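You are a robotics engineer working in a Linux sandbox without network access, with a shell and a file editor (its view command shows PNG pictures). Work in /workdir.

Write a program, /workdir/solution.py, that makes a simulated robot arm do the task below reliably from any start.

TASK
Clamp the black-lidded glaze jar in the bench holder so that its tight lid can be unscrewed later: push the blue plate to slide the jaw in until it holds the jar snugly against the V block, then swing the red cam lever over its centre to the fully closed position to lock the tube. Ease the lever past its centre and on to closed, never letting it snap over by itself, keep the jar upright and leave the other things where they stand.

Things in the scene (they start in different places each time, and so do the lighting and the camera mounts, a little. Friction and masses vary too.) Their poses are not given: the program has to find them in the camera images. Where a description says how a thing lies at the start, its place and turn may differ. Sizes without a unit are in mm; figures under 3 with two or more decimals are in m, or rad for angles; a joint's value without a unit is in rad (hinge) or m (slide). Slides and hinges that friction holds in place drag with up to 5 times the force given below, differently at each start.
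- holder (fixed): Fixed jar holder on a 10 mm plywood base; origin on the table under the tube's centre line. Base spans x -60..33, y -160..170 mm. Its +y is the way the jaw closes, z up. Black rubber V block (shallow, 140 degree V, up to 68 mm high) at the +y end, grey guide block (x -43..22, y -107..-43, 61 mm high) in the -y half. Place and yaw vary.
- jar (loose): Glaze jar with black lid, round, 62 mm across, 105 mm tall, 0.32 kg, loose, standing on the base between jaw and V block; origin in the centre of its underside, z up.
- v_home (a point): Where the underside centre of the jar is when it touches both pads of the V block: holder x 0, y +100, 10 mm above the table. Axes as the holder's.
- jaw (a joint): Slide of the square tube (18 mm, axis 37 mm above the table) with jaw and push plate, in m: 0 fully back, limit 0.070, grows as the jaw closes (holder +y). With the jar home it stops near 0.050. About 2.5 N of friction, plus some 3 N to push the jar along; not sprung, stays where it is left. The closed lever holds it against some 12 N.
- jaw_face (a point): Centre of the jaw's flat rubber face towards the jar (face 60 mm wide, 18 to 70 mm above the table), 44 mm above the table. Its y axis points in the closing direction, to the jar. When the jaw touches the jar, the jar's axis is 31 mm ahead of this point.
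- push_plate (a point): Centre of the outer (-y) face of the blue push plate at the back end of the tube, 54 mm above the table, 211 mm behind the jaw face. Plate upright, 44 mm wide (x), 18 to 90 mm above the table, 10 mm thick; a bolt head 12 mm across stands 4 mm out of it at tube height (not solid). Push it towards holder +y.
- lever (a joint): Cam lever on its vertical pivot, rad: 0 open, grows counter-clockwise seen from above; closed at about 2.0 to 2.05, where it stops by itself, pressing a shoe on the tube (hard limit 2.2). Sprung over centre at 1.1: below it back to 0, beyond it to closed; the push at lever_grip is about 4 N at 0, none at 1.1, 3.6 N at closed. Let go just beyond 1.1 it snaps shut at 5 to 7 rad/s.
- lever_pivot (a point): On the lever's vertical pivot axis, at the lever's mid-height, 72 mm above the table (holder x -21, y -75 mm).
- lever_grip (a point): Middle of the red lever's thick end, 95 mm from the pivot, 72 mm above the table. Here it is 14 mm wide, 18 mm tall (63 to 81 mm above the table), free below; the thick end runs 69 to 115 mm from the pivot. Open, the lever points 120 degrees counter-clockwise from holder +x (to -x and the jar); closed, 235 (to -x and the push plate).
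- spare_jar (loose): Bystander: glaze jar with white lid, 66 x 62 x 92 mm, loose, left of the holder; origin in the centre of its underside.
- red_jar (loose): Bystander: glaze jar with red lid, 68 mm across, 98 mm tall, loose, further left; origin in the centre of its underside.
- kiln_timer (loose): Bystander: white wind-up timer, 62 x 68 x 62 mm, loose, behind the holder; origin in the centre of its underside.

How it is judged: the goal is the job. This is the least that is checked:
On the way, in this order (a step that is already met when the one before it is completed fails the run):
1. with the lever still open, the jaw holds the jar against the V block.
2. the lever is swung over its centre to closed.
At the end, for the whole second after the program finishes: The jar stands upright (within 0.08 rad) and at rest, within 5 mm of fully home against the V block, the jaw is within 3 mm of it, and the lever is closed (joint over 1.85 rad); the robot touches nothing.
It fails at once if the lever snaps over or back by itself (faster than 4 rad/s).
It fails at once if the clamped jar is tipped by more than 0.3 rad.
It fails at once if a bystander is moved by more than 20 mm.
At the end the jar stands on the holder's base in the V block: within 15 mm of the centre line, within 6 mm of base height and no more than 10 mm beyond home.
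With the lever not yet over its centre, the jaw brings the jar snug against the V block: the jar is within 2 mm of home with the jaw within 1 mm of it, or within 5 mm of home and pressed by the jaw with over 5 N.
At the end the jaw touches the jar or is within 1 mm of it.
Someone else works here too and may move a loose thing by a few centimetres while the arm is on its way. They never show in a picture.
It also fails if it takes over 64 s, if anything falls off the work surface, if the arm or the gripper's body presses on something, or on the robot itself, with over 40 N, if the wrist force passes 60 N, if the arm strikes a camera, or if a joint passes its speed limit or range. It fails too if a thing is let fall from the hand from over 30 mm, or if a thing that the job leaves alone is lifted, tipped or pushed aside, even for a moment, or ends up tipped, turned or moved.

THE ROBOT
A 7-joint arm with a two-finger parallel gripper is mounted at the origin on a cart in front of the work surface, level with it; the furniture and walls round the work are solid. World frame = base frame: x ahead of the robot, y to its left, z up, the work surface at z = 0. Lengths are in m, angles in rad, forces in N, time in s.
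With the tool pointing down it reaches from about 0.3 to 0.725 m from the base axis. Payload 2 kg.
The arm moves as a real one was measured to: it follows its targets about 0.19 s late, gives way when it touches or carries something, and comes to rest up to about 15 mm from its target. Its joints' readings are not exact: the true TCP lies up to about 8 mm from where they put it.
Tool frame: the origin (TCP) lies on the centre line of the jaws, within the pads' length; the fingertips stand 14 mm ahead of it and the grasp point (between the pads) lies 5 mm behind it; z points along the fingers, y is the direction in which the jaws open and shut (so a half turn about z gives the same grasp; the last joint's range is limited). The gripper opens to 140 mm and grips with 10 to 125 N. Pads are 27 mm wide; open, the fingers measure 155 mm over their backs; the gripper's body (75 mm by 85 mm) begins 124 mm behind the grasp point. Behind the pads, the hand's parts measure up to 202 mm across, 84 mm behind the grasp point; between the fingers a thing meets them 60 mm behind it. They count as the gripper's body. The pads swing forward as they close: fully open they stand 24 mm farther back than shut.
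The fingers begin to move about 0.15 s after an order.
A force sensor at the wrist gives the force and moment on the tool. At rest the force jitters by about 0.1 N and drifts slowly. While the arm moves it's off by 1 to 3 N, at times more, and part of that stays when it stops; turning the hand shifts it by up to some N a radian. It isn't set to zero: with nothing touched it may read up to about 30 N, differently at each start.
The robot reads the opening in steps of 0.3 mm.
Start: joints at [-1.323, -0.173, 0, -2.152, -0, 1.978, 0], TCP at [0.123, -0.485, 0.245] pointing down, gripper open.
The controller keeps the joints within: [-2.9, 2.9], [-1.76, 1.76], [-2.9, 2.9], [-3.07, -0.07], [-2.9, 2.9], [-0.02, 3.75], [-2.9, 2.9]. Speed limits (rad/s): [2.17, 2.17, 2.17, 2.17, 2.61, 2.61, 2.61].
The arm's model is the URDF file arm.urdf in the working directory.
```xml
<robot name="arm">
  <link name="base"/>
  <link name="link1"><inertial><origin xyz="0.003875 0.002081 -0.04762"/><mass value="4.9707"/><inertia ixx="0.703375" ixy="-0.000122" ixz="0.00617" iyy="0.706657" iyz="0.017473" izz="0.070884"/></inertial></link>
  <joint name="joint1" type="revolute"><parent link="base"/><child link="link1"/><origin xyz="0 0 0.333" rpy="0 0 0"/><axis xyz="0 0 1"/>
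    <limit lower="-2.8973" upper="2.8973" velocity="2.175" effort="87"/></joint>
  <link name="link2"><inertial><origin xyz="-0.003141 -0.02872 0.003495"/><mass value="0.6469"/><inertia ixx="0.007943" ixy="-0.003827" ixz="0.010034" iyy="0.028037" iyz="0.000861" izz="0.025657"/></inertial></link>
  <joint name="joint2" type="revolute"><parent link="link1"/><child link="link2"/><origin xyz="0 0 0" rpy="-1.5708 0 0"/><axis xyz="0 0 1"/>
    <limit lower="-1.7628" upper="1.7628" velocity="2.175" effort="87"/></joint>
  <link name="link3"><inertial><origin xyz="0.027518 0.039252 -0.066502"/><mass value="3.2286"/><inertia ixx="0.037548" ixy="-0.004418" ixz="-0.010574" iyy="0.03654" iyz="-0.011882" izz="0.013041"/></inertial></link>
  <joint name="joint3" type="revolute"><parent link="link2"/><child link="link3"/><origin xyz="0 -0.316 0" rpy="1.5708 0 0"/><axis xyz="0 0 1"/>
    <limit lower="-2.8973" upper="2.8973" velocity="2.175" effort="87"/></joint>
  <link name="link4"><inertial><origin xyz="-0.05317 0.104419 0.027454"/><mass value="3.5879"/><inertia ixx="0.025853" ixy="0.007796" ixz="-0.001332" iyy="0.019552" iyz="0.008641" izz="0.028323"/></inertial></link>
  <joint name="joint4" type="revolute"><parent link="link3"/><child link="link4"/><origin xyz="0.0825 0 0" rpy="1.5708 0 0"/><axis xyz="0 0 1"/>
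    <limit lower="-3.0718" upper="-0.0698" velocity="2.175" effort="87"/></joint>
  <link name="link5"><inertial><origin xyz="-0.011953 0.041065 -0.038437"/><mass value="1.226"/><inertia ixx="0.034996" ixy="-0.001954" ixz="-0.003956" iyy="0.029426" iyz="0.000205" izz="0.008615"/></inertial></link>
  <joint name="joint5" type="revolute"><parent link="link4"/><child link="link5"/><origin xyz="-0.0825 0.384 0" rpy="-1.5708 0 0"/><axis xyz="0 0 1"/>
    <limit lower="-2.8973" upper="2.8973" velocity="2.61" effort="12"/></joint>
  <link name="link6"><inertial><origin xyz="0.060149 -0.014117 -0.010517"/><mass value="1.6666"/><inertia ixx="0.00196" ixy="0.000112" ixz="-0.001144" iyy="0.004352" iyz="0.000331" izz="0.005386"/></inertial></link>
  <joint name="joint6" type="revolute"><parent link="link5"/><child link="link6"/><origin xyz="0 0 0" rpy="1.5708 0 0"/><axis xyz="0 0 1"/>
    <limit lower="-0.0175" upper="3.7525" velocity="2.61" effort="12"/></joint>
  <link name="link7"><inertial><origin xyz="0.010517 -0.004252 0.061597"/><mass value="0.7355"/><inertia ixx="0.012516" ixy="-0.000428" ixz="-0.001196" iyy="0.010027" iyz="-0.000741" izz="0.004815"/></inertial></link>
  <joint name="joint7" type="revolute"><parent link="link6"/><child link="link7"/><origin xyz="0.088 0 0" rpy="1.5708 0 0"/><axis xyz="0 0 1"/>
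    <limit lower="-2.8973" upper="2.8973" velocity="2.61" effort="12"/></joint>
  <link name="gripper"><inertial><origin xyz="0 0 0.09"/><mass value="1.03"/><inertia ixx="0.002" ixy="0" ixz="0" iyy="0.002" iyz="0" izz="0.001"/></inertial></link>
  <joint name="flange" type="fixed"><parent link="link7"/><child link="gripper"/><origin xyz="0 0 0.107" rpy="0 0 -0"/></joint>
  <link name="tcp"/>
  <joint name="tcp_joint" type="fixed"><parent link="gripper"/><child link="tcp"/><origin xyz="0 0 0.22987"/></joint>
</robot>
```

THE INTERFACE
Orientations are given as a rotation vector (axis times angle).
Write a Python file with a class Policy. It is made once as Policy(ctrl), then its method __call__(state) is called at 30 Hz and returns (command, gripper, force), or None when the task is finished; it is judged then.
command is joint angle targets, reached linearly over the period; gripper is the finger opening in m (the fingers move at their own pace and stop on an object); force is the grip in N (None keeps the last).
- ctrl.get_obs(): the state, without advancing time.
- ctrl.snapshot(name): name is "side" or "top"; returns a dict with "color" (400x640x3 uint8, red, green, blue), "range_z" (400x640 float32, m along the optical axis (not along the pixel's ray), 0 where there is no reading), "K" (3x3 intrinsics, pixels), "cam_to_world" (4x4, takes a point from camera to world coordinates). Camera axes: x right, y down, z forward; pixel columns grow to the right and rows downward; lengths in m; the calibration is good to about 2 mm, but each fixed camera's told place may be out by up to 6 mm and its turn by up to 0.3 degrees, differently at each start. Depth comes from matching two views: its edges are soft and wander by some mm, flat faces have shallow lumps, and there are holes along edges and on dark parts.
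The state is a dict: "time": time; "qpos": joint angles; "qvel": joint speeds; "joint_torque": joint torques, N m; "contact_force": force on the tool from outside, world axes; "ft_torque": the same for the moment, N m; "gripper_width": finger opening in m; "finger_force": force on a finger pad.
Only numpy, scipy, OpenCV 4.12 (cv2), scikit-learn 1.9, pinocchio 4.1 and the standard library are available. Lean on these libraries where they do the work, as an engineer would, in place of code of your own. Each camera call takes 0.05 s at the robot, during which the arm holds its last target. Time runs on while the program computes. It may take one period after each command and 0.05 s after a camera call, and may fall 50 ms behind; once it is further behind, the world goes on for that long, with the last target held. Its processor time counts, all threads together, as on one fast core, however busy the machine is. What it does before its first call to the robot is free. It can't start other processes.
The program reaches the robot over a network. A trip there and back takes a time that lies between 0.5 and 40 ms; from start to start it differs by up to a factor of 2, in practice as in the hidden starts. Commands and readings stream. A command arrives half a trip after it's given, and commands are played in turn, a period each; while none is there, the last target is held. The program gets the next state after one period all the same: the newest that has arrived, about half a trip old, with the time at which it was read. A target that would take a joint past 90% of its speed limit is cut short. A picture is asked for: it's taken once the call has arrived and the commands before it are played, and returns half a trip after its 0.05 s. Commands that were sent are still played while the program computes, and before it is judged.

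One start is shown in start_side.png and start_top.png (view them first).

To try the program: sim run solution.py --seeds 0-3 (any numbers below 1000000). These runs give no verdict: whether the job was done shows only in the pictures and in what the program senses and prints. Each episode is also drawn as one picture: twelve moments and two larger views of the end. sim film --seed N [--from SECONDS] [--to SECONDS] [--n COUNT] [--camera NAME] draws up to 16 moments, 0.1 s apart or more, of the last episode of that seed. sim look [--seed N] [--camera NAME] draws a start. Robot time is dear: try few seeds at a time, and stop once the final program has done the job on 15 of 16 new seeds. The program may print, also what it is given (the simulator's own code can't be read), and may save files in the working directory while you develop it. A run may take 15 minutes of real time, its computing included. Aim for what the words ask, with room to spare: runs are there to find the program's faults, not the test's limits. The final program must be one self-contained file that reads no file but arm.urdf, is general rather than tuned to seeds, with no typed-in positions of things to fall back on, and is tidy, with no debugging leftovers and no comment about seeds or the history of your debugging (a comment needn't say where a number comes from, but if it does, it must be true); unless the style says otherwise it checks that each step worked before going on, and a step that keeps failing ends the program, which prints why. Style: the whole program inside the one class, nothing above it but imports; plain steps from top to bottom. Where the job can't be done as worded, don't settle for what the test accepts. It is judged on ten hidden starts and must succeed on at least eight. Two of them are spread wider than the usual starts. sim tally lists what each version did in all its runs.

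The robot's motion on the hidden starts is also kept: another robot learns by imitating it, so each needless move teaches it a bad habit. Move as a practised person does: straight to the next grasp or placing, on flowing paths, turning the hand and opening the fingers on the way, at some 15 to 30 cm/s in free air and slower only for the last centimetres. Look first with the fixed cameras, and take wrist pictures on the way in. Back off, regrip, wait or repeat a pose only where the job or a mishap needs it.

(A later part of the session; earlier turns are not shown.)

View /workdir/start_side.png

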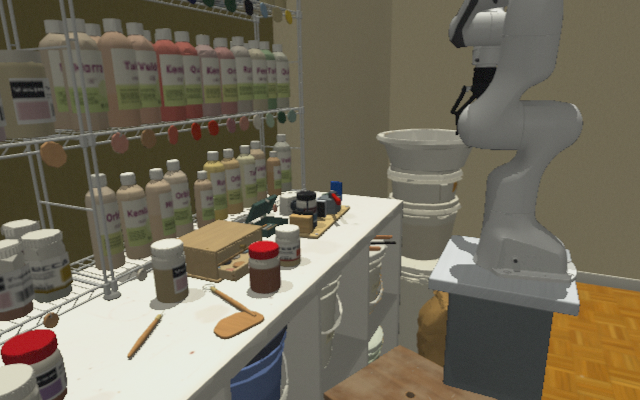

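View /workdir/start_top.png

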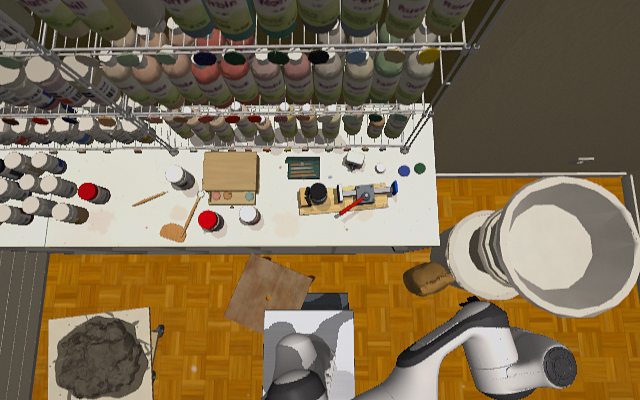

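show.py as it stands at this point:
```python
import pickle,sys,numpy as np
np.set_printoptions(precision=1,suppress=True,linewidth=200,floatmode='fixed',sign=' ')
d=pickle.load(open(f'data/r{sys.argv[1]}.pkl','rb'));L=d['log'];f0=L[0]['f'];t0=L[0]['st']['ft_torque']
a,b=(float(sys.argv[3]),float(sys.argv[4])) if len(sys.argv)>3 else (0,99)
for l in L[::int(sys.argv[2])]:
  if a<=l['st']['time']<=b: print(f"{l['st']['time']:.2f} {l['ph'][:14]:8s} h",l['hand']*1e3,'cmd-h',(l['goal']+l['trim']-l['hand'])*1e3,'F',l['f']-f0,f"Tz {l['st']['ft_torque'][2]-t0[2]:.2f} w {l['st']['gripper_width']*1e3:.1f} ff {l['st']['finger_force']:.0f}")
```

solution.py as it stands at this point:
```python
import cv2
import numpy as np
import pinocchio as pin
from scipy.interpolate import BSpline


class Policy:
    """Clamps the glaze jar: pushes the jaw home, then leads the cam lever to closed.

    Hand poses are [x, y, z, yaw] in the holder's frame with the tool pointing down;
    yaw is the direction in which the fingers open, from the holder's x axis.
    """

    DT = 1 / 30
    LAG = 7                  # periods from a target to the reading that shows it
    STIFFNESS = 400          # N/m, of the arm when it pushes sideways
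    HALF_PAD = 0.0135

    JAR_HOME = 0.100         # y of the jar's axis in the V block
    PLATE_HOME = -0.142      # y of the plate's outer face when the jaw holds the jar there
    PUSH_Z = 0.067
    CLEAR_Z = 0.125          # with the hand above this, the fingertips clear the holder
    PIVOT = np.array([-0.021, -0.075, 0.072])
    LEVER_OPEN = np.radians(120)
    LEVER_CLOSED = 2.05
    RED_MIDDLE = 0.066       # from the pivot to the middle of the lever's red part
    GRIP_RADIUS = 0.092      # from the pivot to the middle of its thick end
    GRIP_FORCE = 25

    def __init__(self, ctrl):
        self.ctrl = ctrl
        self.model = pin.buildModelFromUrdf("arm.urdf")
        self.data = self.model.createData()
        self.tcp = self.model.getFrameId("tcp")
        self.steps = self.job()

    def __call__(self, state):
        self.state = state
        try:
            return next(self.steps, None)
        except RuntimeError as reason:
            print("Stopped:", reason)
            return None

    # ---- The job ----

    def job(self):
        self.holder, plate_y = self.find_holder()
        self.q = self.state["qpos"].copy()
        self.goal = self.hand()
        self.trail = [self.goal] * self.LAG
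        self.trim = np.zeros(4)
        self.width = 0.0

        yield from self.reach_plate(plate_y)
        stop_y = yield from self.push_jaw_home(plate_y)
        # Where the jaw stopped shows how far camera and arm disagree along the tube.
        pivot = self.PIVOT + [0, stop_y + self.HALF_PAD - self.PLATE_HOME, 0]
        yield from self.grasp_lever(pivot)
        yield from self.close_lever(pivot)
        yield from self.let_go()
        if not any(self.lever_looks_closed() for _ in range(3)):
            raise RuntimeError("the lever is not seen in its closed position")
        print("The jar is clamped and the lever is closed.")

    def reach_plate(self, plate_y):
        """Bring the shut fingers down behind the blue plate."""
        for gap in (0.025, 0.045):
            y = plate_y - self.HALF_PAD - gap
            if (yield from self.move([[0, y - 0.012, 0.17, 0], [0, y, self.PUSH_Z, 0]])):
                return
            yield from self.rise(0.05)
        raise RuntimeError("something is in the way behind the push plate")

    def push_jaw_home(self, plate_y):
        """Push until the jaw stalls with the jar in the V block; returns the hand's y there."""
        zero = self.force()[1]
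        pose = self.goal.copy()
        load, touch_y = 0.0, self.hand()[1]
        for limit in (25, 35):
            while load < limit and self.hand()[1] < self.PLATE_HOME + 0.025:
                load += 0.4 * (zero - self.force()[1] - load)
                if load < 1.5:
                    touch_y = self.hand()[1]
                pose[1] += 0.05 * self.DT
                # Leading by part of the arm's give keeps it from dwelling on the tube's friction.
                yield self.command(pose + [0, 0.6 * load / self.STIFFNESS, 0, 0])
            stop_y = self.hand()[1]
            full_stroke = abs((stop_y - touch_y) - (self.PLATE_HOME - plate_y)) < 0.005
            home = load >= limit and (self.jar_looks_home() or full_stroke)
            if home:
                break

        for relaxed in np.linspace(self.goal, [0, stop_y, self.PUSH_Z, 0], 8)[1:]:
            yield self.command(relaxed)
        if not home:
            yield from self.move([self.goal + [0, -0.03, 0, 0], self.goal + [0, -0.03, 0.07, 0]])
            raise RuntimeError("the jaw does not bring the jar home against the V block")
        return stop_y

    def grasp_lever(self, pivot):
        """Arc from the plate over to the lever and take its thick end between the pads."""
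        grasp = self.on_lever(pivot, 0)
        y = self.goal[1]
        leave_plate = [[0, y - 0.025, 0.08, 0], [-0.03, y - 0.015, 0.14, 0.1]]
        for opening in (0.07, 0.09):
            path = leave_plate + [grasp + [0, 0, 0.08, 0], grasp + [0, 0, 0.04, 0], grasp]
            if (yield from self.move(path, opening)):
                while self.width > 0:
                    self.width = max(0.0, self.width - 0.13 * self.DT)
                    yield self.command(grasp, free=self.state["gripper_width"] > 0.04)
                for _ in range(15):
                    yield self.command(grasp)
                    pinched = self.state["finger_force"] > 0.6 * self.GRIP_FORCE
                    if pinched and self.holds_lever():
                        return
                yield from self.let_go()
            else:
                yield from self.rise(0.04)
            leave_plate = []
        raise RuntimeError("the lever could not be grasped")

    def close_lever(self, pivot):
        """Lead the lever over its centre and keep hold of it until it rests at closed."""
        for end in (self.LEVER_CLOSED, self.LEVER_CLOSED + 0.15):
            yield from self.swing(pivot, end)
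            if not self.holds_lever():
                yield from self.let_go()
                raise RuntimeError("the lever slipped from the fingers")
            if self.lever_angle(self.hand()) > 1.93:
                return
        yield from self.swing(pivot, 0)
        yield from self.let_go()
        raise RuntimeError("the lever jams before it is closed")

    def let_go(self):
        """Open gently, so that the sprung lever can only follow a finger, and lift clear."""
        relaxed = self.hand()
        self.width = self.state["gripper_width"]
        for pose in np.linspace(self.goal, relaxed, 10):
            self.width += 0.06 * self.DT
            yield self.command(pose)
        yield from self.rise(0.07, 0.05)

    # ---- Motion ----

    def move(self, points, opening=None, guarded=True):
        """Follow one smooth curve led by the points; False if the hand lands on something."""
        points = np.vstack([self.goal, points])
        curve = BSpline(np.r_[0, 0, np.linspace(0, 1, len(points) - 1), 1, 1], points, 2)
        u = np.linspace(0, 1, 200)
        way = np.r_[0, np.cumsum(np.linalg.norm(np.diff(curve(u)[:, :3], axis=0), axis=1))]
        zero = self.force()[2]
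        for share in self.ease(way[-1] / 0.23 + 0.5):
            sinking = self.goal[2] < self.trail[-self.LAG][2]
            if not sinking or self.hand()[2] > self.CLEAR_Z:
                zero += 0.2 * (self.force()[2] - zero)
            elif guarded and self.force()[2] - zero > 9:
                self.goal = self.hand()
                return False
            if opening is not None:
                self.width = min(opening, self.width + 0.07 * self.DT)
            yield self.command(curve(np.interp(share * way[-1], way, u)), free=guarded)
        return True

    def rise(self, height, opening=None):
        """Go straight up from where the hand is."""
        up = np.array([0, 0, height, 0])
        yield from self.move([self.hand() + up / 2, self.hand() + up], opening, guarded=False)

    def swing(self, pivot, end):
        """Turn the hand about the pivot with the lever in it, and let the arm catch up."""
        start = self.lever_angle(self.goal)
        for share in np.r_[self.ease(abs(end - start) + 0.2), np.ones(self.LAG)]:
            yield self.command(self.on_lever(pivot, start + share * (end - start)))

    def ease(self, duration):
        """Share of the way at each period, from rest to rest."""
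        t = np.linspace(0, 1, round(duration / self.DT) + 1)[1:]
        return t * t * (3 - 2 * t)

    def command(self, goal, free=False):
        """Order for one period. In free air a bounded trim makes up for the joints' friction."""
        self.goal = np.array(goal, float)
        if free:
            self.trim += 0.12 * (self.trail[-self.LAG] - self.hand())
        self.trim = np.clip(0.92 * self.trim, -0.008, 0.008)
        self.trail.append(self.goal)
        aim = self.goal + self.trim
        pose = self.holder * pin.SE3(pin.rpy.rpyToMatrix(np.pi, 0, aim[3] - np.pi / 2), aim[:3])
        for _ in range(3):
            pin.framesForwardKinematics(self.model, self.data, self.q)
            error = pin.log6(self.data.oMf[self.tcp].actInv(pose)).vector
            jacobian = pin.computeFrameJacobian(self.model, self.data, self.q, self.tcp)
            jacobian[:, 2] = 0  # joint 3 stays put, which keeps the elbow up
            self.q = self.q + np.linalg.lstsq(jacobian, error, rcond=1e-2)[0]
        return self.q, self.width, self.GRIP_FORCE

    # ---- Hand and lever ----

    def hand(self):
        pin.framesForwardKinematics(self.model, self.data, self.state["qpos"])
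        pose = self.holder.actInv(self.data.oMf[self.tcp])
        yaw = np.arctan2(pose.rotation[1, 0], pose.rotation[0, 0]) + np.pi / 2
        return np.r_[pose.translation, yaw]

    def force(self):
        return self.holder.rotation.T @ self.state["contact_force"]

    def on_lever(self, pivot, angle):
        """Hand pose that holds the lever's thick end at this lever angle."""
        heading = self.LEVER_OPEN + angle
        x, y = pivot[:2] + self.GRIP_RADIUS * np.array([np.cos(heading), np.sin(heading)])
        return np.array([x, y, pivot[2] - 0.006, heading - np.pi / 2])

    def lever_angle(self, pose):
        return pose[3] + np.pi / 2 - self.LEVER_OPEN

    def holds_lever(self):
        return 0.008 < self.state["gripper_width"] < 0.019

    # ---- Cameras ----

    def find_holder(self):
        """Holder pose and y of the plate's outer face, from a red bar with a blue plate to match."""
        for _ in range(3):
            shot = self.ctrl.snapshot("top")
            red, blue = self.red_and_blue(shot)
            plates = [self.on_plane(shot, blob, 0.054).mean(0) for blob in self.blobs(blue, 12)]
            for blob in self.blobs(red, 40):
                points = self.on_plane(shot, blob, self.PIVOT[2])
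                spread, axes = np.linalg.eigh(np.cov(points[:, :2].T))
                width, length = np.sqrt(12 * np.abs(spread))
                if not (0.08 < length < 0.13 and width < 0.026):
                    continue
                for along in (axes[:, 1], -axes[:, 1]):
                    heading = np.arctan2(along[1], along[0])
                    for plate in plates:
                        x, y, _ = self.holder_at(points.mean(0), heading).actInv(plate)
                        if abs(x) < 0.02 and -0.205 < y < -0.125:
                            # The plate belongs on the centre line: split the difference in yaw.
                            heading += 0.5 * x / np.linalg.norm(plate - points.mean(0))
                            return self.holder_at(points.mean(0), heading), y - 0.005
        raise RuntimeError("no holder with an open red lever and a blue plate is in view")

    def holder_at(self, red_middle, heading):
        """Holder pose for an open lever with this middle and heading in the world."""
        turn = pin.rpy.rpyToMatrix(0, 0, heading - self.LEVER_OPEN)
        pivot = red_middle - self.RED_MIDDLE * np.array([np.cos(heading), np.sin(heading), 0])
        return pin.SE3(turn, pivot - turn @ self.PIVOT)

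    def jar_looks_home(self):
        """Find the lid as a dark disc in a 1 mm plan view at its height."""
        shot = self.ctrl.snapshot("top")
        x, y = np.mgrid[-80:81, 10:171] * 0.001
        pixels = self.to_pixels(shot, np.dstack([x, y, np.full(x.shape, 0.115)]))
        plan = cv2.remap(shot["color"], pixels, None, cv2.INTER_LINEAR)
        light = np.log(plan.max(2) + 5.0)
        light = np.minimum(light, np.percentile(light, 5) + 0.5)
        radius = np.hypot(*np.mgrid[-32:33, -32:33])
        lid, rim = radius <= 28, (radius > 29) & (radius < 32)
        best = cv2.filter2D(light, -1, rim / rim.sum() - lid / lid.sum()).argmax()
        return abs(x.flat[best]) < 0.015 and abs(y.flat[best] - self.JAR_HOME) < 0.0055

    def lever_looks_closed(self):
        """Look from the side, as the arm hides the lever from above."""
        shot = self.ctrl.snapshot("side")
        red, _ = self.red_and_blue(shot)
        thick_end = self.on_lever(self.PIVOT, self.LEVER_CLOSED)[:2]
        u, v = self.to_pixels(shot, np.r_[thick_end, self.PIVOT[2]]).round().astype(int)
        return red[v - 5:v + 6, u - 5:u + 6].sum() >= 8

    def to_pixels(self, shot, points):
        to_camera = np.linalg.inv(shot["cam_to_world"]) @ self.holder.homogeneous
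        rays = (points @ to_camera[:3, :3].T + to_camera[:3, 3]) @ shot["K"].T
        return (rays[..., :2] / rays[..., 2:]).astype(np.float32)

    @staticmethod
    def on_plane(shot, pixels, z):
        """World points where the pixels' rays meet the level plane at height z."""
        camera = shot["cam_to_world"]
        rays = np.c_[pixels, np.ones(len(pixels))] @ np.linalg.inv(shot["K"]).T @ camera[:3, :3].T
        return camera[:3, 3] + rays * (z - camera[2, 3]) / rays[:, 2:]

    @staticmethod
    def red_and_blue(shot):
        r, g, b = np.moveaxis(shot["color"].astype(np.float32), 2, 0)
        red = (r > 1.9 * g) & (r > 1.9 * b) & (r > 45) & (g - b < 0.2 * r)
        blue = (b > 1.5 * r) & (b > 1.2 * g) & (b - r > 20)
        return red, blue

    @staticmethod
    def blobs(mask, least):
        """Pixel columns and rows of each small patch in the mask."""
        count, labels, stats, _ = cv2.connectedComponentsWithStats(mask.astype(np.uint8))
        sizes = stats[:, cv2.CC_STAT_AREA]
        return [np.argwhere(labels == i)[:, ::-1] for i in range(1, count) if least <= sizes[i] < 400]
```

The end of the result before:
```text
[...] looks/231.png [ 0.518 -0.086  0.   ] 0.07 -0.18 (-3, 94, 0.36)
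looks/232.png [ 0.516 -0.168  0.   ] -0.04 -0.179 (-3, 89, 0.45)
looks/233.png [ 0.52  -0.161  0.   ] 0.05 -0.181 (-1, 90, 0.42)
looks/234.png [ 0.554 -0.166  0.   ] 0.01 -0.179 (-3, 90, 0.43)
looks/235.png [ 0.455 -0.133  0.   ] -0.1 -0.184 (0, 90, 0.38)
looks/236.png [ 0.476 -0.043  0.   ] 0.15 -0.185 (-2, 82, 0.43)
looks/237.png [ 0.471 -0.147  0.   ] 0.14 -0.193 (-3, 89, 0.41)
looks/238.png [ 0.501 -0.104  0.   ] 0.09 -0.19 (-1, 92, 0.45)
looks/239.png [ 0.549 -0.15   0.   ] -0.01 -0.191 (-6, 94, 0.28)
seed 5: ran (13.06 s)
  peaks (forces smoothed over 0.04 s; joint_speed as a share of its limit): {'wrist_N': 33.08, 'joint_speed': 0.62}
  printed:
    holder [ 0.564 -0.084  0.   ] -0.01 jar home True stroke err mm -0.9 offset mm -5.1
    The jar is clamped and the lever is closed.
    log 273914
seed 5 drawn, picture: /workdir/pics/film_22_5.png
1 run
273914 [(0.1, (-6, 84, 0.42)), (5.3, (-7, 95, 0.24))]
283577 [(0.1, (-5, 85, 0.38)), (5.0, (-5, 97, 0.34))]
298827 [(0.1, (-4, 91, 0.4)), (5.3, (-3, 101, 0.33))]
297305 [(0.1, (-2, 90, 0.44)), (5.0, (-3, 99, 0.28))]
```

```bash
cd /workdir; python - <<'E'
s=open('solution.py').read()
def between(a,b,new):
    global s
    i=s.index(a);j=s.index(b,i);s=s[:i]+new+s[j:]
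between("        yield from self.reach_plate(plate_y)\n","        # Where the jaw stopped","        stop_y = yield from self.clamp_jar(plate_y)\n")
between("    def reach_plate(","    def grasp_lever(",'''    def clamp_jar(self, plate_y):
        """Bring the jar home with the jaw; returns the hand's y where the jaw stalled."""
        jar = self.find_jar()
        for _ in range(3):
            # The shallow rubber V does not draw in a jar that stands to one side.
            if self.off_centre(jar, 0.006):
                yield from self.centre_jar(jar)
            yield from self.reach_plate(plate_y)
            jar = self.find_jar()
            if self.off_centre(jar, 0.008):
                continue
            touch_y, stop_y, stalled = yield from self.push_plate()
            jar = self.find_jar()
            for relaxed in np.linspace(self.goal, [0, stop_y, self.PUSH_Z, 0], 8)[1:]:
                yield self.command(relaxed)
            seen_home = jar is not None and abs(jar[1] - self.JAR_HOME) < 0.0045
            full_stroke = abs((stop_y - touch_y) - (self.PLATE_HOME - plate_y)) < 0.005
            if stalled and (seen_home or full_stroke) and not self.off_centre(jar, 0.010):
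                return stop_y
            plate_y += stop_y - touch_y
            yield from self.move([self.goal + [0, -0.03, 0, 0], self.goal + [0, -0.03, 0.07, 0]], 0)
        raise RuntimeError("the jaw does not bring the jar home against the V block")

    def centre_jar(self, jar):
        """Take the jar by its sides and slide it along the base to the centre line."""
        grasp = np.array([jar[0], jar[1], 0.076, 0])
        for opening in (0.105, 0.13):
            path = self.way_up() + [grasp + [0, 0, 0.12, 0], grasp + [0, 0, 0.07, 0], grasp]
            if (yield from self.move(path, opening)):
                break
            yield from self.rise(0.04)
        else:
            raise RuntimeError("the fingers do not get down beside the jar")

        readings = []
        while self.state["finger_force"] < 0.6 * self.GRIP_FORCE and self.width > 0.03:
            self.width -= 0.06 * self.DT
            yield self.command(grasp)
            readings.append([self.state["finger_force"], self.state["gripper_width"],
                             self.hand()[0], self.force()[0]])
        pad_force, width, hand_x, side_force = np.transpose(readings)
        if width[-1] < 0.05:
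            yield from self.let_go(0.1)
            raise RuntimeError("the jar could not be grasped")

        # The first pad to touch tells where the jar stood in the arm's own reckoning.
        touch = max(3, np.argmax(pad_force > 0.15))
        side = np.sign(np.median(side_force[touch:touch + 3]) - side_force[touch - 3:touch].mean())
        stood_x = hand_x[touch] + side * (width[touch] - width[-1]) / 2
        centre_x = np.clip(stood_x - jar[0], -0.015, 0.015)
        direction = np.sign(centre_x - self.hand()[0])
        for _ in range(60):
            to_go = direction * (centre_x - self.hand()[0])
            if to_go < 0.003:
                break
            yield self.command(self.goal + [direction * min(0.06, 3 * to_go) * self.DT, 0, 0, 0])
        yield from self.ease_open()

    def reach_plate(self, plate_y):
        """Bring the shut fingers down behind the blue plate."""
        for gap in (0.025, 0.045):
            y = plate_y - self.HALF_PAD - gap
            path = [[0, y - 0.012, 0.17, 0]]
            if self.way_up():
                path = self.way_up() + path + [[0, y - 0.005, 0.12, 0]]
            if (yield from self.move(path + [[0, y, self.PUSH_Z, 0]], 0)):
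                return
            yield from self.rise(0.05)
        raise RuntimeError("something is in the way behind the push plate")

    def push_plate(self):
        """Push until the jaw stalls; returns the hand's y at touch and at the end, and if it did."""
        zero = self.force()[1]
        pose = self.goal.copy()
        load, touch_y = 0.0, self.hand()[1]
        while load < self.PUSH_FORCE and self.hand()[1] < self.PLATE_HOME + 0.025:
            load += 0.4 * (zero - self.force()[1] - load)
            if load < 1.5:
                touch_y = self.hand()[1]
            pose[1] += 0.05 * self.DT
            # Leading by part of the arm's give keeps it from dwelling on the tube's friction.
            yield self.command(pose + [0, 0.6 * load / self.STIFFNESS, 0, 0])
        return touch_y, self.hand()[1], load >= self.PUSH_FORCE

''')
between("    def let_go(","    # ---- Motion",'''    def ease_open(self):
        """Relax the arm and open gently, so that what was held can only follow a finger."""
        self.width = self.state["gripper_width"]
        for pose in np.linspace(self.goal, self.hand(), 10):
            self.width += 0.06 * self.DT
            yield self.command(pose)

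    def let_go(self, opening=0.05):
        yield from self.ease_open()
        yield from self.rise(0.07, opening)

''')
between("            if opening is not None:","            yield self.command(curve",'''            if opening > self.width:
                self.width = min(opening, self.width + 0.09 * self.DT)
            elif self.hand()[2] > self.CLEAR_Z:
                self.width = opening
''')
s=s.replace("def move(self, points, opening=None, guarded=True)","def move(self, points, opening, guarded=True)")
s=s.replace("self.hand() + up], opening, guarded=False)\n",'''self.hand() + up], opening or self.width, False)

    def way_up(self):
        """Points that first lead a low hand up, clear of the jar."""
        x, y, z, yaw = self.goal
        return [[x, y, 0.14, yaw], [x, y, 0.19, yaw]] if z < self.CLEAR_Z else []
''')
between("    def jar_looks_home(","    def lever_looks_closed(",'''    def find_jar(self):
        """The jar's x and y, from its lid as a dark disc in a 1 mm plan view; None if hidden."""
        shot = self.ctrl.snapshot("top")
        x, y = np.mgrid[-80:81, 10:171] * 0.001
        pixels = self.to_pixels(shot, np.dstack([x, y, np.full(x.shape, self.LID_Z)]))
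        depth = cv2.remap(shot["range_z"], pixels, None, cv2.INTER_NEAREST)
        arm = (depth > 0) & (depth < shot["cam_to_world"][2, 3] - 0.25)
        if arm[(abs(x) < 0.04) & (y > 0.06)].mean() > 0.05:
            return None
        light = np.log(cv2.remap(shot["color"], pixels, None, cv2.INTER_LINEAR).max(2) + 5.0)
        light = np.minimum(light, np.percentile(light, 5) + 0.5)
        radius = np.hypot(*np.mgrid[-32:33, -32:33])
        lid, rim = radius <= 28, (radius > 29) & (radius < 32)
        best = cv2.filter2D(light, -1, rim / rim.sum() - lid / lid.sum()).argmax()
        return x.flat[best], y.flat[best]

    @staticmethod
    def off_centre(jar, allowed):
        return jar is not None and abs(jar[0]) > allowed

''')
s=s.replace("    PUSH_Z = 0.067\n","    LID_Z = 0.107\n    PUSH_Z = 0.067\n    PUSH_FORCE = 25          # well above the drag of the tube and the jar together\n")
s=s.replace("        self.width = 0.0\n\n",'        self.width = self.state["gripper_width"]\n\n')
s=s.replace("        yield from self.ease_open()\n\n    def reach_plate","        yield from self.ease_open()\n        self.width = opening\n\n    def reach_plate")
open('solution.py','w').write(s)
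w=open('wrap.txt').read();w=w[:w.index("    def jar_looks_home")]+'''    def find_jar(s):
        r = super().find_jar(); print('t %.1f jar' % s.state['time'], None if r is None else np.round(np.array(r)*1e3)); return r
'''
open('wrap.txt','w').write(w)
E
sed -i "s/finger_force'\]:.0f/finger_force']:.2f/; s/l\['ph'\]\[:14\]/l['ph'][-14:]/" show.py
cat solution.py wrap.txt > dev.py; sim run dev.py --seeds 102 | tee o.txt; python show.py $(awk '/log/{print $2}' o.txt) 2 2.2 9
```

```text
seed 102: ran (18.16 s)
  peaks (forces smoothed over 0.04 s; joint_speed as a share of its limit): {'wrist_N': 34.6, 'joint_speed': 0.6}
  printed:
    t 0.0 jar [-20.  71.]
    t 7.9 jar [ 7. 70.]
    t 10.3 jar [  6. 100.]
    The jar is clamped and the lever is closed.
    log 303799
seed 102 drawn, picture: /workdir/pics/film_23_102.png
1 run
2.23 entre_jar/move h [-109.7  -11.3  201.7   74.6] cmd-h [ 58.0  44.8 -12.9 -55.1] F [ 1.4  0.3 -1.6] Tz 0.02 w 104.9 ff 0.00
2.30 entre_jar/move h [-98.0   1.9 198.1  65.3] cmd-h [ 58.8  42.8 -12.7 -54.1] F [-0.3 -0.9 -0.9] Tz 0.02 w 104.9 ff 0.00
2.37 entre_jar/move h [-86.2  14.5 194.7  56.2] cmd-h [ 58.5  41.0 -13.0 -52.8] F [ 1.4 -0.7 -1.9] Tz 0.02 w 104.9 ff 0.00
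2.43 entre_jar/move h [-74.2  26.5 191.4  47.2] cmd-h [ 56.7  39.2 -14.6 -51.2] F [ 0.6 -0.3 -1.1] Tz 0.02 w 104.9 ff 0.00
2.50 entre_jar/move h [-62.2  38.0 188.3  38.5] cmd-h [ 50.2  33.3 -21.8 -46.5] F [ 0.6  0.0 -0.5] Tz 0.02 w 104.9 ff 0.00
2.57 entre_jar/move h [-50.5  48.9 184.9  30.1] cmd-h [ 38.5  22.4 -32.3 -38.1] F [ 0.3  0.9  0.3] Tz 0.03 w 104.9 ff 0.00
2.63 entre_jar/move h [-39.4  59.2 181.0  22.3] cmd-h [ 27.4  12.2 -41.3 -30.3] F [ 1.3  0.8  1.3] Tz 0.02 w 104.9 ff 0.00
2.70 entre_jar/move h [-29.8  67.8 174.8  17.6] cmd-h [ 17.8   3.9 -47.2 -25.6] F [ 0.6  1.2  0.4] Tz 0.02 w 104.9 ff 0.00
2.77 entre_jar/move h [-23.5  73.2 165.4  15.1] cmd-h [ 11.3  -1.7 -49.5 -23.1] F [ 1.0  0.3 -0.7] Tz 0.03 w 104.9 ff 0.00
2.83 entre_jar/move h [-19.9  75.1 154.0  12.8] cmd-h [  6.6  -4.6 -49.2 -20.8] F [ 0.6 -0.1  1.0] Tz 0.02 w 104.9 ff 0.00
2.90 entre_jar/move h [-17.8  74.8 141.6  10.7] cmd-h [  3.1  -5.0 -46.6 -18.7] F [-0.5 -0.2  0.4] Tz 0.02 w 104.9 ff 0.00
2.97 entre_jar/move h [-16.8  73.8 128.7   9.0] cmd-h [  0.7  -4.5 -41.8 -17.0] F [ 0.5  0.4  0.7] Tz 0.03 w 104.9 ff 0.00
3.03 entre_jar/move h [-16.9  72.9 116.1   7.0] cmd-h [ -0.5  -3.7 -35.4 -15.0] F [-0.2  0.5  0.7] Tz 0.02 w 104.9 ff 0.00
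3.10 entre_jar/move h [-17.7  72.1 104.3   5.0] cmd-h [ -0.6  -3.0 -27.9 -13.0] F [-0.6 -0.1 -0.7] Tz 0.03 w 104.9 ff 0.00
3.17 entre_jar/move h [-19.0  71.6  93.9   3.4] cmd-h [  0.1  -2.4 -19.8 -10.9] F [ 0.7 -0.0  0.5] Tz 0.03 w 104.9 ff 0.00
3.23 entre_jar/move h [-20.4  71.4  85.4   2.2] cmd-h [  1.3  -2.0 -11.7  -9.1] F [ 0.0 -0.0 -0.7] Tz 0.02 w 104.9 ff 0.00
3.30 jar/centre_jar h [-21.6  71.4  78.9   1.5] cmd-h [ 2.5 -1.7 -4.7 -7.4] F [-0.2 -0.1 -0.4] Tz 0.02 w 104.9 ff 0.00
3.37 jar/centre_jar h [-22.5  71.4  74.6   1.2] cmd-h [ 3.2 -1.6 -0.1 -6.2] F [ 0.0  0.3 -0.5] Tz 0.02 w 104.9 ff 0.00
3.43 jar/centre_jar h [-22.9  71.6  72.4   1.2] cmd-h [ 3.6 -1.5  2.3 -5.4] F [-0.0  0.5 -0.7] Tz 0.02 w 104.9 ff 0.00
3.50 jar/centre_jar h [-23.0  71.6  71.9   1.2] cmd-h [ 3.5 -1.4  3.0 -4.8] F [-0.2  0.6 -0.1] Tz 0.03 w 104.0 ff 0.00
3.57 jar/centre_jar h [-22.7  71.5  72.0   1.2] cmd-h [ 3.1 -1.2  3.1 -4.2] F [ 0.2  0.3  0.1] Tz 0.03 w 100.2 ff 0.00
3.63 jar/centre_jar h [-22.5  71.5  72.0   1.2] cmd-h [ 2.9 -1.0  3.2 -3.8] F [ 0.3  0.1 -0.1] Tz 0.02 w 96.4 ff 0.00
3.70 jar/centre_jar h [-22.5  71.4  72.0   1.2] cmd-h [ 2.8 -0.9  3.3 -3.4] F [ 0.1  0.1  0.3] Tz 0.03 w 92.2 ff 0.00
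3.77 jar/centre_jar h [-22.4  71.4  72.0   1.2] cmd-h [ 2.7 -0.9  3.4 -3.0] F [ 0.1  0.2  0.3] Tz 0.05 w 88.4 ff 0.00
3.83 jar/centre_jar h [-22.4  71.4  72.0   1.2] cmd-h [ 2.7 -0.8  3.5 -2.7] F [ 0.2  0.1  0.2] Tz 0.03 w 84.3 ff 0.00
3.90 jar/centre_jar h [-22.5  71.4  72.0   1.2] cmd-h [ 2.7 -0.7  3.6 -2.5] F [ 0.2  0.0  0.1] Tz 0.03 w 80.1 ff 0.00
3.97 jar/centre_jar h [-22.5  71.4  72.0   1.2] cmd-h [ 2.6 -0.7  3.6 -2.3] F [ 0.2  0.2  0.0] Tz 0.03 w 76.3 ff 0.00
4.03 jar/centre_jar h [-22.5  71.4  72.0   1.2] cmd-h [ 2.6 -0.7  3.7 -2.1] F [ 0.2  0.0  0.1] Tz 0.03 w 72.2 ff 0.00
4.10 jar/centre_jar h [-22.5  71.4  72.0   1.2] cmd-h [ 2.6 -0.6  3.7 -2.0] F [ 0.1  0.1  0.1] Tz 0.02 w 68.4 ff 0.00
4.17 jar/centre_jar h [-22.5  71.4  72.0   1.2] cmd-h [ 2.6 -0.6  3.8 -1.8] F [-0.0  0.1  0.2] Tz 0.02 w 64.2 ff 0.00
4.23 jar/centre_jar h [-22.1  71.4  72.2   1.2] cmd-h [ 2.2 -0.5  3.7 -1.7] F [-2.2  1.1  6.3] Tz 0.01 w 60.4 ff 7.40
4.30 jar/centre_jar h [-21.9  71.3  72.5   1.2] cmd-h [ 5.8 -0.4  3.3 -1.7] F [ 0.2  0.4  1.2] Tz 0.04 w 59.5 ff 29.22
4.37 jar/centre_jar h [-21.9  71.3  72.5   1.2] cmd-h [ 9.6 -0.4  3.3 -1.6] F [ 0.6  0.5  0.1] Tz 0.04 w 59.5 ff 28.94
4.43 jar/centre_jar h [-21.9  71.3  72.5   1.2] cmd-h [13.5 -0.4  3.4 -1.5] F [ 0.3  0.3 -0.4] Tz 0.03 w 59.5 ff 28.93
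4.50 jar/centre_jar h [-21.9  71.3  72.5   1.2] cmd-h [17.3 -0.4  3.4 -1.5] F [ 0.2  0.2 -0.0] Tz 0.03 w 59.5 ff 28.94
4.57 jar/centre_jar h [-21.8  71.3  72.6   1.2] cmd-h [21.1 -0.3  3.3 -1.4] F [-0.3  0.5 -1.1] Tz 0.03 w 59.5 ff 28.84
4.63 jar/centre_jar h [-21.2  71.2  72.6   1.2] cmd-h [24.3 -0.2  3.3 -1.5] F [-0.7 -0.1 -1.7] Tz 0.02 w 59.5 ff 28.78
4.70 jar/centre_jar h [-19.6  70.9  72.6   1.6] cmd-h [26.2  0.0  3.3 -1.8] F [-0.7 -0.1 -2.7] Tz 0.00 w 59.5 ff 28.77
4.77 jar/centre_jar h [-17.0  70.7  72.6   2.6] cmd-h [26.6  0.2  3.4 -2.7] F [-0.4  0.0 -2.7] Tz 0.03 w 59.5 ff 28.76
4.83 jar/centre_jar h [-13.4  70.5  72.6   3.9] cmd-h [25.4  0.4  3.4 -4.1] F [ 0.0  0.3 -2.6] Tz 0.03 w 59.5 ff 28.68
4.90 jar/centre_jar h [-9.4 70.4 72.6  5.6] cmd-h [23.0  0.6  3.3 -5.7] F [-0.3  0.4 -0.7] Tz 0.02 w 59.5 ff 28.60
4.97 _jar/ease_open h [-5.4 70.2 72.7  7.2] cmd-h [19.4  0.8  3.3 -7.3] F [ 0.6  0.7 -0.6] Tz 0.03 w 59.5 ff 28.59
5.03 _jar/ease_open h [-1.6 70.0 72.8  8.7] cmd-h [11.3  0.8  2.5 -7.2] F [-0.9  0.2 -0.6] Tz 0.01 w 59.5 ff 28.58
5.10 _jar/ease_open h [  1.6  69.8  72.8   9.9] cmd-h [ 3.8  0.8  1.7 -6.7] F [-0.4  0.5 -0.4] Tz 0.03 w 59.5 ff 28.57
5.17 _jar/ease_open h [  3.7  69.6  72.8  10.5] cmd-h [-2.6  0.8  1.0 -5.7] F [ 1.4  0.4 -1.4] Tz -0.01 w 60.4 ff 10.92
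5.23 _jar/ease_open h [  4.0  69.6  72.5  10.5] cmd-h [-7.3  0.7  0.6 -4.2] F [-0.1 -0.0 -0.4] Tz 0.03 w 64.2 ff 0.00
5.30 ach_plate/move h [  4.0  69.6  72.4  10.5] cmd-h [-9.0  0.7  0.8 -4.2] F [ 0.3  0.1 -0.2] Tz 0.03 w 68.4 ff 0.00
5.37 ach_plate/move h [  3.4  69.7  72.0  10.5] cmd-h [-8.3  0.7  3.5 -5.6] F [ 0.6  0.3  0.3] Tz 0.02 w 72.2 ff 0.00
5.43 ach_plate/move h [  1.7  70.2  70.7  10.5] cmd-h [-7.1  0.3  8.7 -6.3] F [ 0.1  0.6  0.7] Tz 0.01 w 76.3 ff 0.00
5.50 ach_plate/move h [-0.4 70.7 69.2 10.5] cmd-h [-5.9 -0.3 16.0 -6.6] F [-0.3  0.6 -0.3] Tz 0.01 w 80.1 ff 0.00
5.57 ach_plate/move h [-1.6 71.0 68.6 10.5] cmd-h [-5.5 -0.8 24.1 -6.8] F [-0.2  0.5 -0.4] Tz 0.02 w 95.7 ff 0.00
5.63 ach_plate/move h [-1.4 70.9 69.6 10.5] cmd-h [-6.2 -0.9 32.3 -7.0] F [-0.2 -0.6 -0.5] Tz 0.02 w 104.9 ff 0.00
5.70 ach_plate/move h [-0.6 70.7 72.3 10.4] cmd-h [-7.6 -0.7 40.4 -7.0] F [ 0.7  0.5  0.2] Tz 0.03 w 104.9 ff 0.00
5.77 ach_plate/move h [-0.7 70.6 76.8 10.2] cmd-h [-8.1 -0.7 48.1 -6.8] F [ 0.3  0.7 -0.7] Tz 0.03 w 104.9 ff 0.00
5.83 ach_plate/move h [-1.7 70.5 83.2  9.7] cmd-h [-7.4 -0.7 55.1 -6.3] F [ 0.1  0.4 -0.3] Tz 0.02 w 104.9 ff 0.00
5.90 ach_plate/move h [-3.1 70.6 91.7  9.2] cmd-h [-5.9 -0.8 60.5 -5.6] F [ 0.4 -0.2  0.2] Tz 0.03 w 104.9 ff 0.00
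5.97 ach_plate/move h [ -4.3  70.6 102.3   8.7] cmd-h [-4.5 -0.8 64.0 -4.9] F [ 0.3 -0.1 -0.4] Tz 0.02 w 104.9 ff 0.00
6.03 ach_plate/move h [ -5.1  70.6 114.8   8.4] cmd-h [-3.2 -4.6 65.1 -4.4] F [ 0.7  0.3 -0.2] Tz 0.03 w 104.9 ff 0.00
6.10 ach_plate/move h [ -5.3  70.6 128.9   8.2] cmd-h [ -2.3 -19.0  57.2  -4.3] F [ 0.5 -1.1 -0.8] Tz 0.01 w 104.9 ff 0.00
6.17 ach_plate/move h [ -5.4  70.5 143.7   8.1] cmd-h [ -1.6 -35.1  45.1  -4.3] F [-1.5 -0.4  0.8] Tz 0.02 w 104.9 ff 0.00
6.23 ach_plate/move h [ -5.1  69.2 158.7   5.7] cmd-h [ -1.3 -50.6  31.6  -1.8] F [-1.6  1.4  0.9] Tz 0.05 w 104.9 ff 0.00
6.30 ach_plate/move h [ -4.5  64.0 171.8   0.5] cmd-h [ -1.4 -63.4  18.8   4.4] F [-1.4  2.3  1.2] Tz 0.04 w 104.0 ff 0.00
6.37 ach_plate/move h [ -4.2  53.7 181.6  -3.0] cmd-h [ -1.2 -72.8   7.7   9.6] F [ 0.0  2.2  0.9] Tz 0.03 w 89.0 ff 0.00
6.43 ach_plate/move h [ -4.9  39.2 187.6  -6.0] cmd-h [ -0.1 -78.6  -0.8  14.4] F [ 0.1 -0.1 -0.0] Tz 0.02 w 72.2 ff 0.00
6.50 ach_plate/move h [ -6.5  21.7 190.8  -8.3] cmd-h [  2.5 -81.3  -7.0  18.6] F [ 0.1  0.1  0.7] Tz 0.03 w 55.6 ff 0.00
6.57 ach_plate/move h [ -8.3   2.2 191.8  -9.7] cmd-h [  5.5 -81.6 -11.2  21.6] F [ 0.5  0.1  0.4] Tz 0.03 w 38.8 ff 0.00
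6.63 ach_plate/move h [ -9.9 -18.1 190.8 -10.2] cmd-h [  8.6 -80.4 -13.2  21.7] F [ 0.3  0.5  0.2] Tz 0.03 w 22.3 ff 0.00
6.70 ach_plate/move h [-11.2 -38.5 188.5 -10.0] cmd-h [ 11.6 -78.4 -13.4  21.0] F [-0.3  0.3  1.4] Tz 0.02 w 5.7 ff 0.00
6.77 ach_plate/move h [-11.8 -58.5 185.3  -9.4] cmd-h [ 14.0 -76.5 -12.3  20.0] F [-0.3  1.4  1.6] Tz 0.04 w 0.0 ff 0.00
6.83 ach_plate/move h [-11.5 -77.9 181.8  -9.2] cmd-h [ 15.3 -74.6 -10.6  19.4] F [-0.5  0.2  1.0] Tz 0.02 w 0.0 ff 0.00
6.90 ach_plate/move h [-10.3 -96.7 178.3  -9.1] cmd-h [ 15.3 -73.0  -8.8  18.9] F [-1.0 -0.2  2.2] Tz 0.03 w 0.0 ff 0.00
6.97 ach_plate/move h [  -8.5 -114.9  175.1   -9.0] cmd-h [ 14.2 -71.5  -7.4  18.4] F [-0.9  0.4  0.9] Tz 0.01 w 0.0 ff 0.00
7.03 ach_plate/move h [  -6.6 -132.5  172.4   -9.0] cmd-h [ 12.7 -70.1  -6.9  17.9] F [-0.3  1.0 -1.3] Tz 0.02 w 0.0 ff 0.00
7.10 ach_plate/move h [  -4.9 -149.5  170.1   -8.9] cmd-h [ 11.1 -68.6  -7.9  17.5] F [ 1.3 -0.1  0.4] Tz 0.02 w 0.0 ff 0.00
7.17 ach_plate/move h [  -3.5 -166.2  168.2   -8.9] cmd-h [  9.5 -66.2 -11.4  17.2] F [-0.2  0.3 -0.1] Tz 0.04 w 0.0 ff 0.00
7.23 ach_plate/move h [  -2.6 -182.4  166.3   -9.1] cmd-h [  8.1 -57.8 -20.5  17.1] F [ 0.2  1.0  0.3] Tz 0.04 w 0.0 ff 0.00
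7.30 ach_plate/move h [  -2.0 -198.3  164.1   -9.3] cmd-h [  7.0 -40.4 -31.7  17.3] F [-0.3 -0.7 -0.7] Tz 0.02 w 0.0 ff 0.00
7.37 ach_plate/move h [  -1.8 -213.5  160.6   -9.7] cmd-h [  6.3 -23.9 -41.0  17.7] F [-0.3 -0.1  0.6] Tz 0.03 w 0.0 ff 0.00
7.43 ach_plate/move h [  -2.4 -225.8  154.4  -10.7] cmd-h [  6.7 -10.5 -46.7  18.7] F [ 0.9 -1.1  1.5] Tz 0.03 w 0.0 ff 0.00
7.50 ach_plate/move h [  -4.7 -232.3  144.3  -11.7] cmd-h [  9.2  -2.3 -48.1  19.7] F [-0.4 -1.7 -0.2] Tz 0.02 w 0.0 ff 0.00
7.57 ach_plate/move h [  -5.8 -234.7  131.8  -11.9] cmd-h [ 10.8   2.6 -45.7  19.9] F [-1.6 -0.8 -0.3] Tz 0.02 w 0.0 ff 0.00
7.63 ach_plate/move h [  -5.0 -234.9  118.9  -11.1] cmd-h [ 10.3   5.3 -41.2  19.1] F [ 1.1  0.5 -0.5] Tz 0.01 w 0.0 ff 0.00
7.70 ach_plate/move h [  -3.1 -234.2  106.3   -8.7] cmd-h [  8.4   6.8 -35.0  16.7] F [ 0.8 -0.1 -2.2] Tz 0.01 w 0.0 ff 0.00
7.77 ach_plate/move h [  -1.4 -232.7   94.3   -5.4] cmd-h [  6.3   7.0 -27.2  13.4] F [ 0.2  0.4 -1.9] Tz 0.03 w 0.0 ff 0.00
7.83 ach_plate/move h [  -0.1 -230.5   83.5   -1.8] cmd-h [  4.3   6.1 -18.5   9.1] F [ 0.9  0.4 -1.1] Tz 0.02 w 0.0 ff 0.00
7.90 ach_plate/move h [   0.7 -228.2   74.5    1.7] cmd-h [ 2.7  4.2 -9.4  4.3] F [ 1.0  0.7 -1.7] Tz 0.01 w 0.0 ff 0.00
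8.06 jar/push_plate h [   0.9 -223.7   62.5    7.0] cmd-h [ 2.0  3.0  2.9 -2.0] F [ 0.2  0.6 -1.7] Tz 0.04 w 0.0 ff 0.00
8.12 jar/push_plate h [   0.6 -223.1   61.2    7.5] cmd-h [ 1.8  5.9  4.4 -3.3] F [ 0.1  0.2 -0.6] Tz 0.02 w 0.0 ff 0.00
8.19 jar/push_plate h [   0.8 -223.2   61.0    7.6] cmd-h [ 1.3  9.5  4.8 -3.9] F [ 0.2  0.2  0.1] Tz 0.03 w 0.0 ff 0.00
8.26 jar/push_plate h [   1.1 -223.2   61.0    8.0] cmd-h [ 0.6 13.0  5.0 -4.9] F [ 0.2 -0.1  0.2] Tz 0.03 w 0.0 ff 0.00
8.32 jar/push_plate h [   1.5 -222.3   60.6    9.3] cmd-h [ 0.0 15.6  5.6 -6.7] F [ 0.3 -0.2  0.4] Tz 0.02 w 0.0 ff 0.00
8.39 jar/push_plate h [   1.7 -220.4   60.0   11.7] cmd-h [-0.4 16.8  6.3 -9.5] F [ 0.6  0.1 -0.1] Tz 0.03 w 0.0 ff 0.00
8.46 jar/push_plate h [   1.9 -217.6   59.6   13.5] cmd-h [ -0.8  17.3   6.8 -11.7] F [-0.1 -0.1 -0.3] Tz 0.02 w 0.0 ff 0.00
8.53 jar/push_plate h [   2.0 -214.3   59.4   14.5] cmd-h [ -1.1  17.5   7.1 -13.0] F [-0.8 -0.1 -0.4] Tz 0.03 w 0.0 ff 0.00
8.59 jar/push_plate h [   2.2 -210.7   59.4   15.1] cmd-h [ -1.4  16.9   7.2 -13.8] F [-0.1 -0.0  0.1] Tz 0.02 w 0.0 ff 0.00
8.66 jar/push_plate h [   2.3 -207.1   59.6   15.3] cmd-h [ -1.7  16.6   7.0 -14.2] F [-0.8 -0.0 -2.5] Tz -0.03 w 0.0 ff 3.04
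8.72 jar/push_plate h [   2.5 -206.7   59.7   14.7] cmd-h [ -1.9  23.4   7.0 -13.7] F [-1.2 -3.8 -0.2] Tz 0.07 w -0.0 ff 2.26
8.79 jar/push_plate h [   2.4 -206.6   59.7   12.9] cmd-h [ -1.9  28.5   7.0 -12.1] F [-0.3 -4.8 -1.4] Tz 0.04 w -0.0 ff 2.44
8.86 jar/push_plate h [   2.4 -206.3   59.8   11.1] cmd-h [ -2.0  33.8   7.0 -10.4] F [-1.1 -6.7 -1.8] Tz 0.04 w -0.0 ff 3.45
8.93 jar/push_plate h [   2.4 -205.7   59.8    9.3] cmd-h [-2.0 38.3  7.0 -8.8] F [-0.7 -7.4 -1.4] Tz 0.03 w -0.0 ff 3.55
8.99 jar/push_plate h [   2.4 -203.5   59.8    8.0] cmd-h [-2.1 40.6  7.0 -7.5] F [-0.6 -7.9 -1.5] Tz 0.01 w -0.0 ff 3.64
```

```bash
cd /workdir; python - <<'E'
s=open('solution.py').read()
i=s.index("        direction = np.sign(centre_x");j=s.index("        yield from self.ease_open()",i)
s=s[:i]+'''        x = self.hand()[0]
        direction = np.sign(centre_x - x)
        for period in range(60):
            step, x = self.hand()[0] - x, self.hand()[0]
            if direction * (centre_x - x - 5 * step) < 0.0005:  # the arm runs on for five periods
                break
            speed = 0.1 if period < 4 else 0.04  # briskly through the joints' slack
            yield self.command(self.goal + [direction * speed * self.DT, 0, 0, 0])
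'''+s[j:]
open('solution.py','w').write(s)
E
for c in "0.009 0" "-0.009 1" "0 2"; do set -- $c; cat solution.py wrap.txt > t3.py; cat >> t3.py <<E
    def job(s):
        s.model.jointPlacements[1].translation = np.array([$1, 0, .333]); s._n = 0
        real = s.find_jar
        def fake():
            r = real(); s._n += 1
            return (0, .09) if s._n <= $2 else r
        s.find_jar = fake
        return super().job()
E
sim run t3.py --seeds 102; done
```

```text
seed 102: ran (18.16 s)
  peaks (forces smoothed over 0.04 s; joint_speed as a share of its limit): {'wrist_N': 34.1, 'joint_speed': 0.6}
  printed:
    t 0.0 jar [-20.  71.]
    t 7.9 jar [ 2. 69.]
    t 10.3 jar [  0. 100.]
    The jar is clamped and the lever is closed.
    log 303799
seed 102 drawn, picture: /workdir/pics/film_24_102.png
1 run
seed 102: ran (20.06 s)
  peaks (forces smoothed over 0.04 s; joint_speed as a share of its limit): {'wrist_N': 35.26, 'joint_speed': 0.6}
  printed:
    t 0.0 jar [-20.  71.]
    t 2.6 jar [-20.  72.]
    t 9.8 jar [ 2. 72.]
    t 12.2 jar [  1. 100.]
    The jar is clamped and the lever is closed.
    log 303799
seed 102 drawn, picture: /workdir/pics/film_25_102.png
1 run
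seed 102: ran (22.16 s)
  peaks (forces smoothed over 0.04 s; joint_speed as a share of its limit): {'wrist_N': 34.49, 'joint_speed': 0.6}
  printed:
    t 0.0 jar [-20.  71.]
    t 2.6 jar [-20.  72.]
    t 4.8 jar [-20.  94.]
    t 12.7 jar [ 1. 94.]
    t 14.2 jar [  0. 100.]
    The jar is clamped and the lever is closed.
    log 303799
seed 102 drawn, picture: /workdir/pics/film_26_102.png
1 run
```

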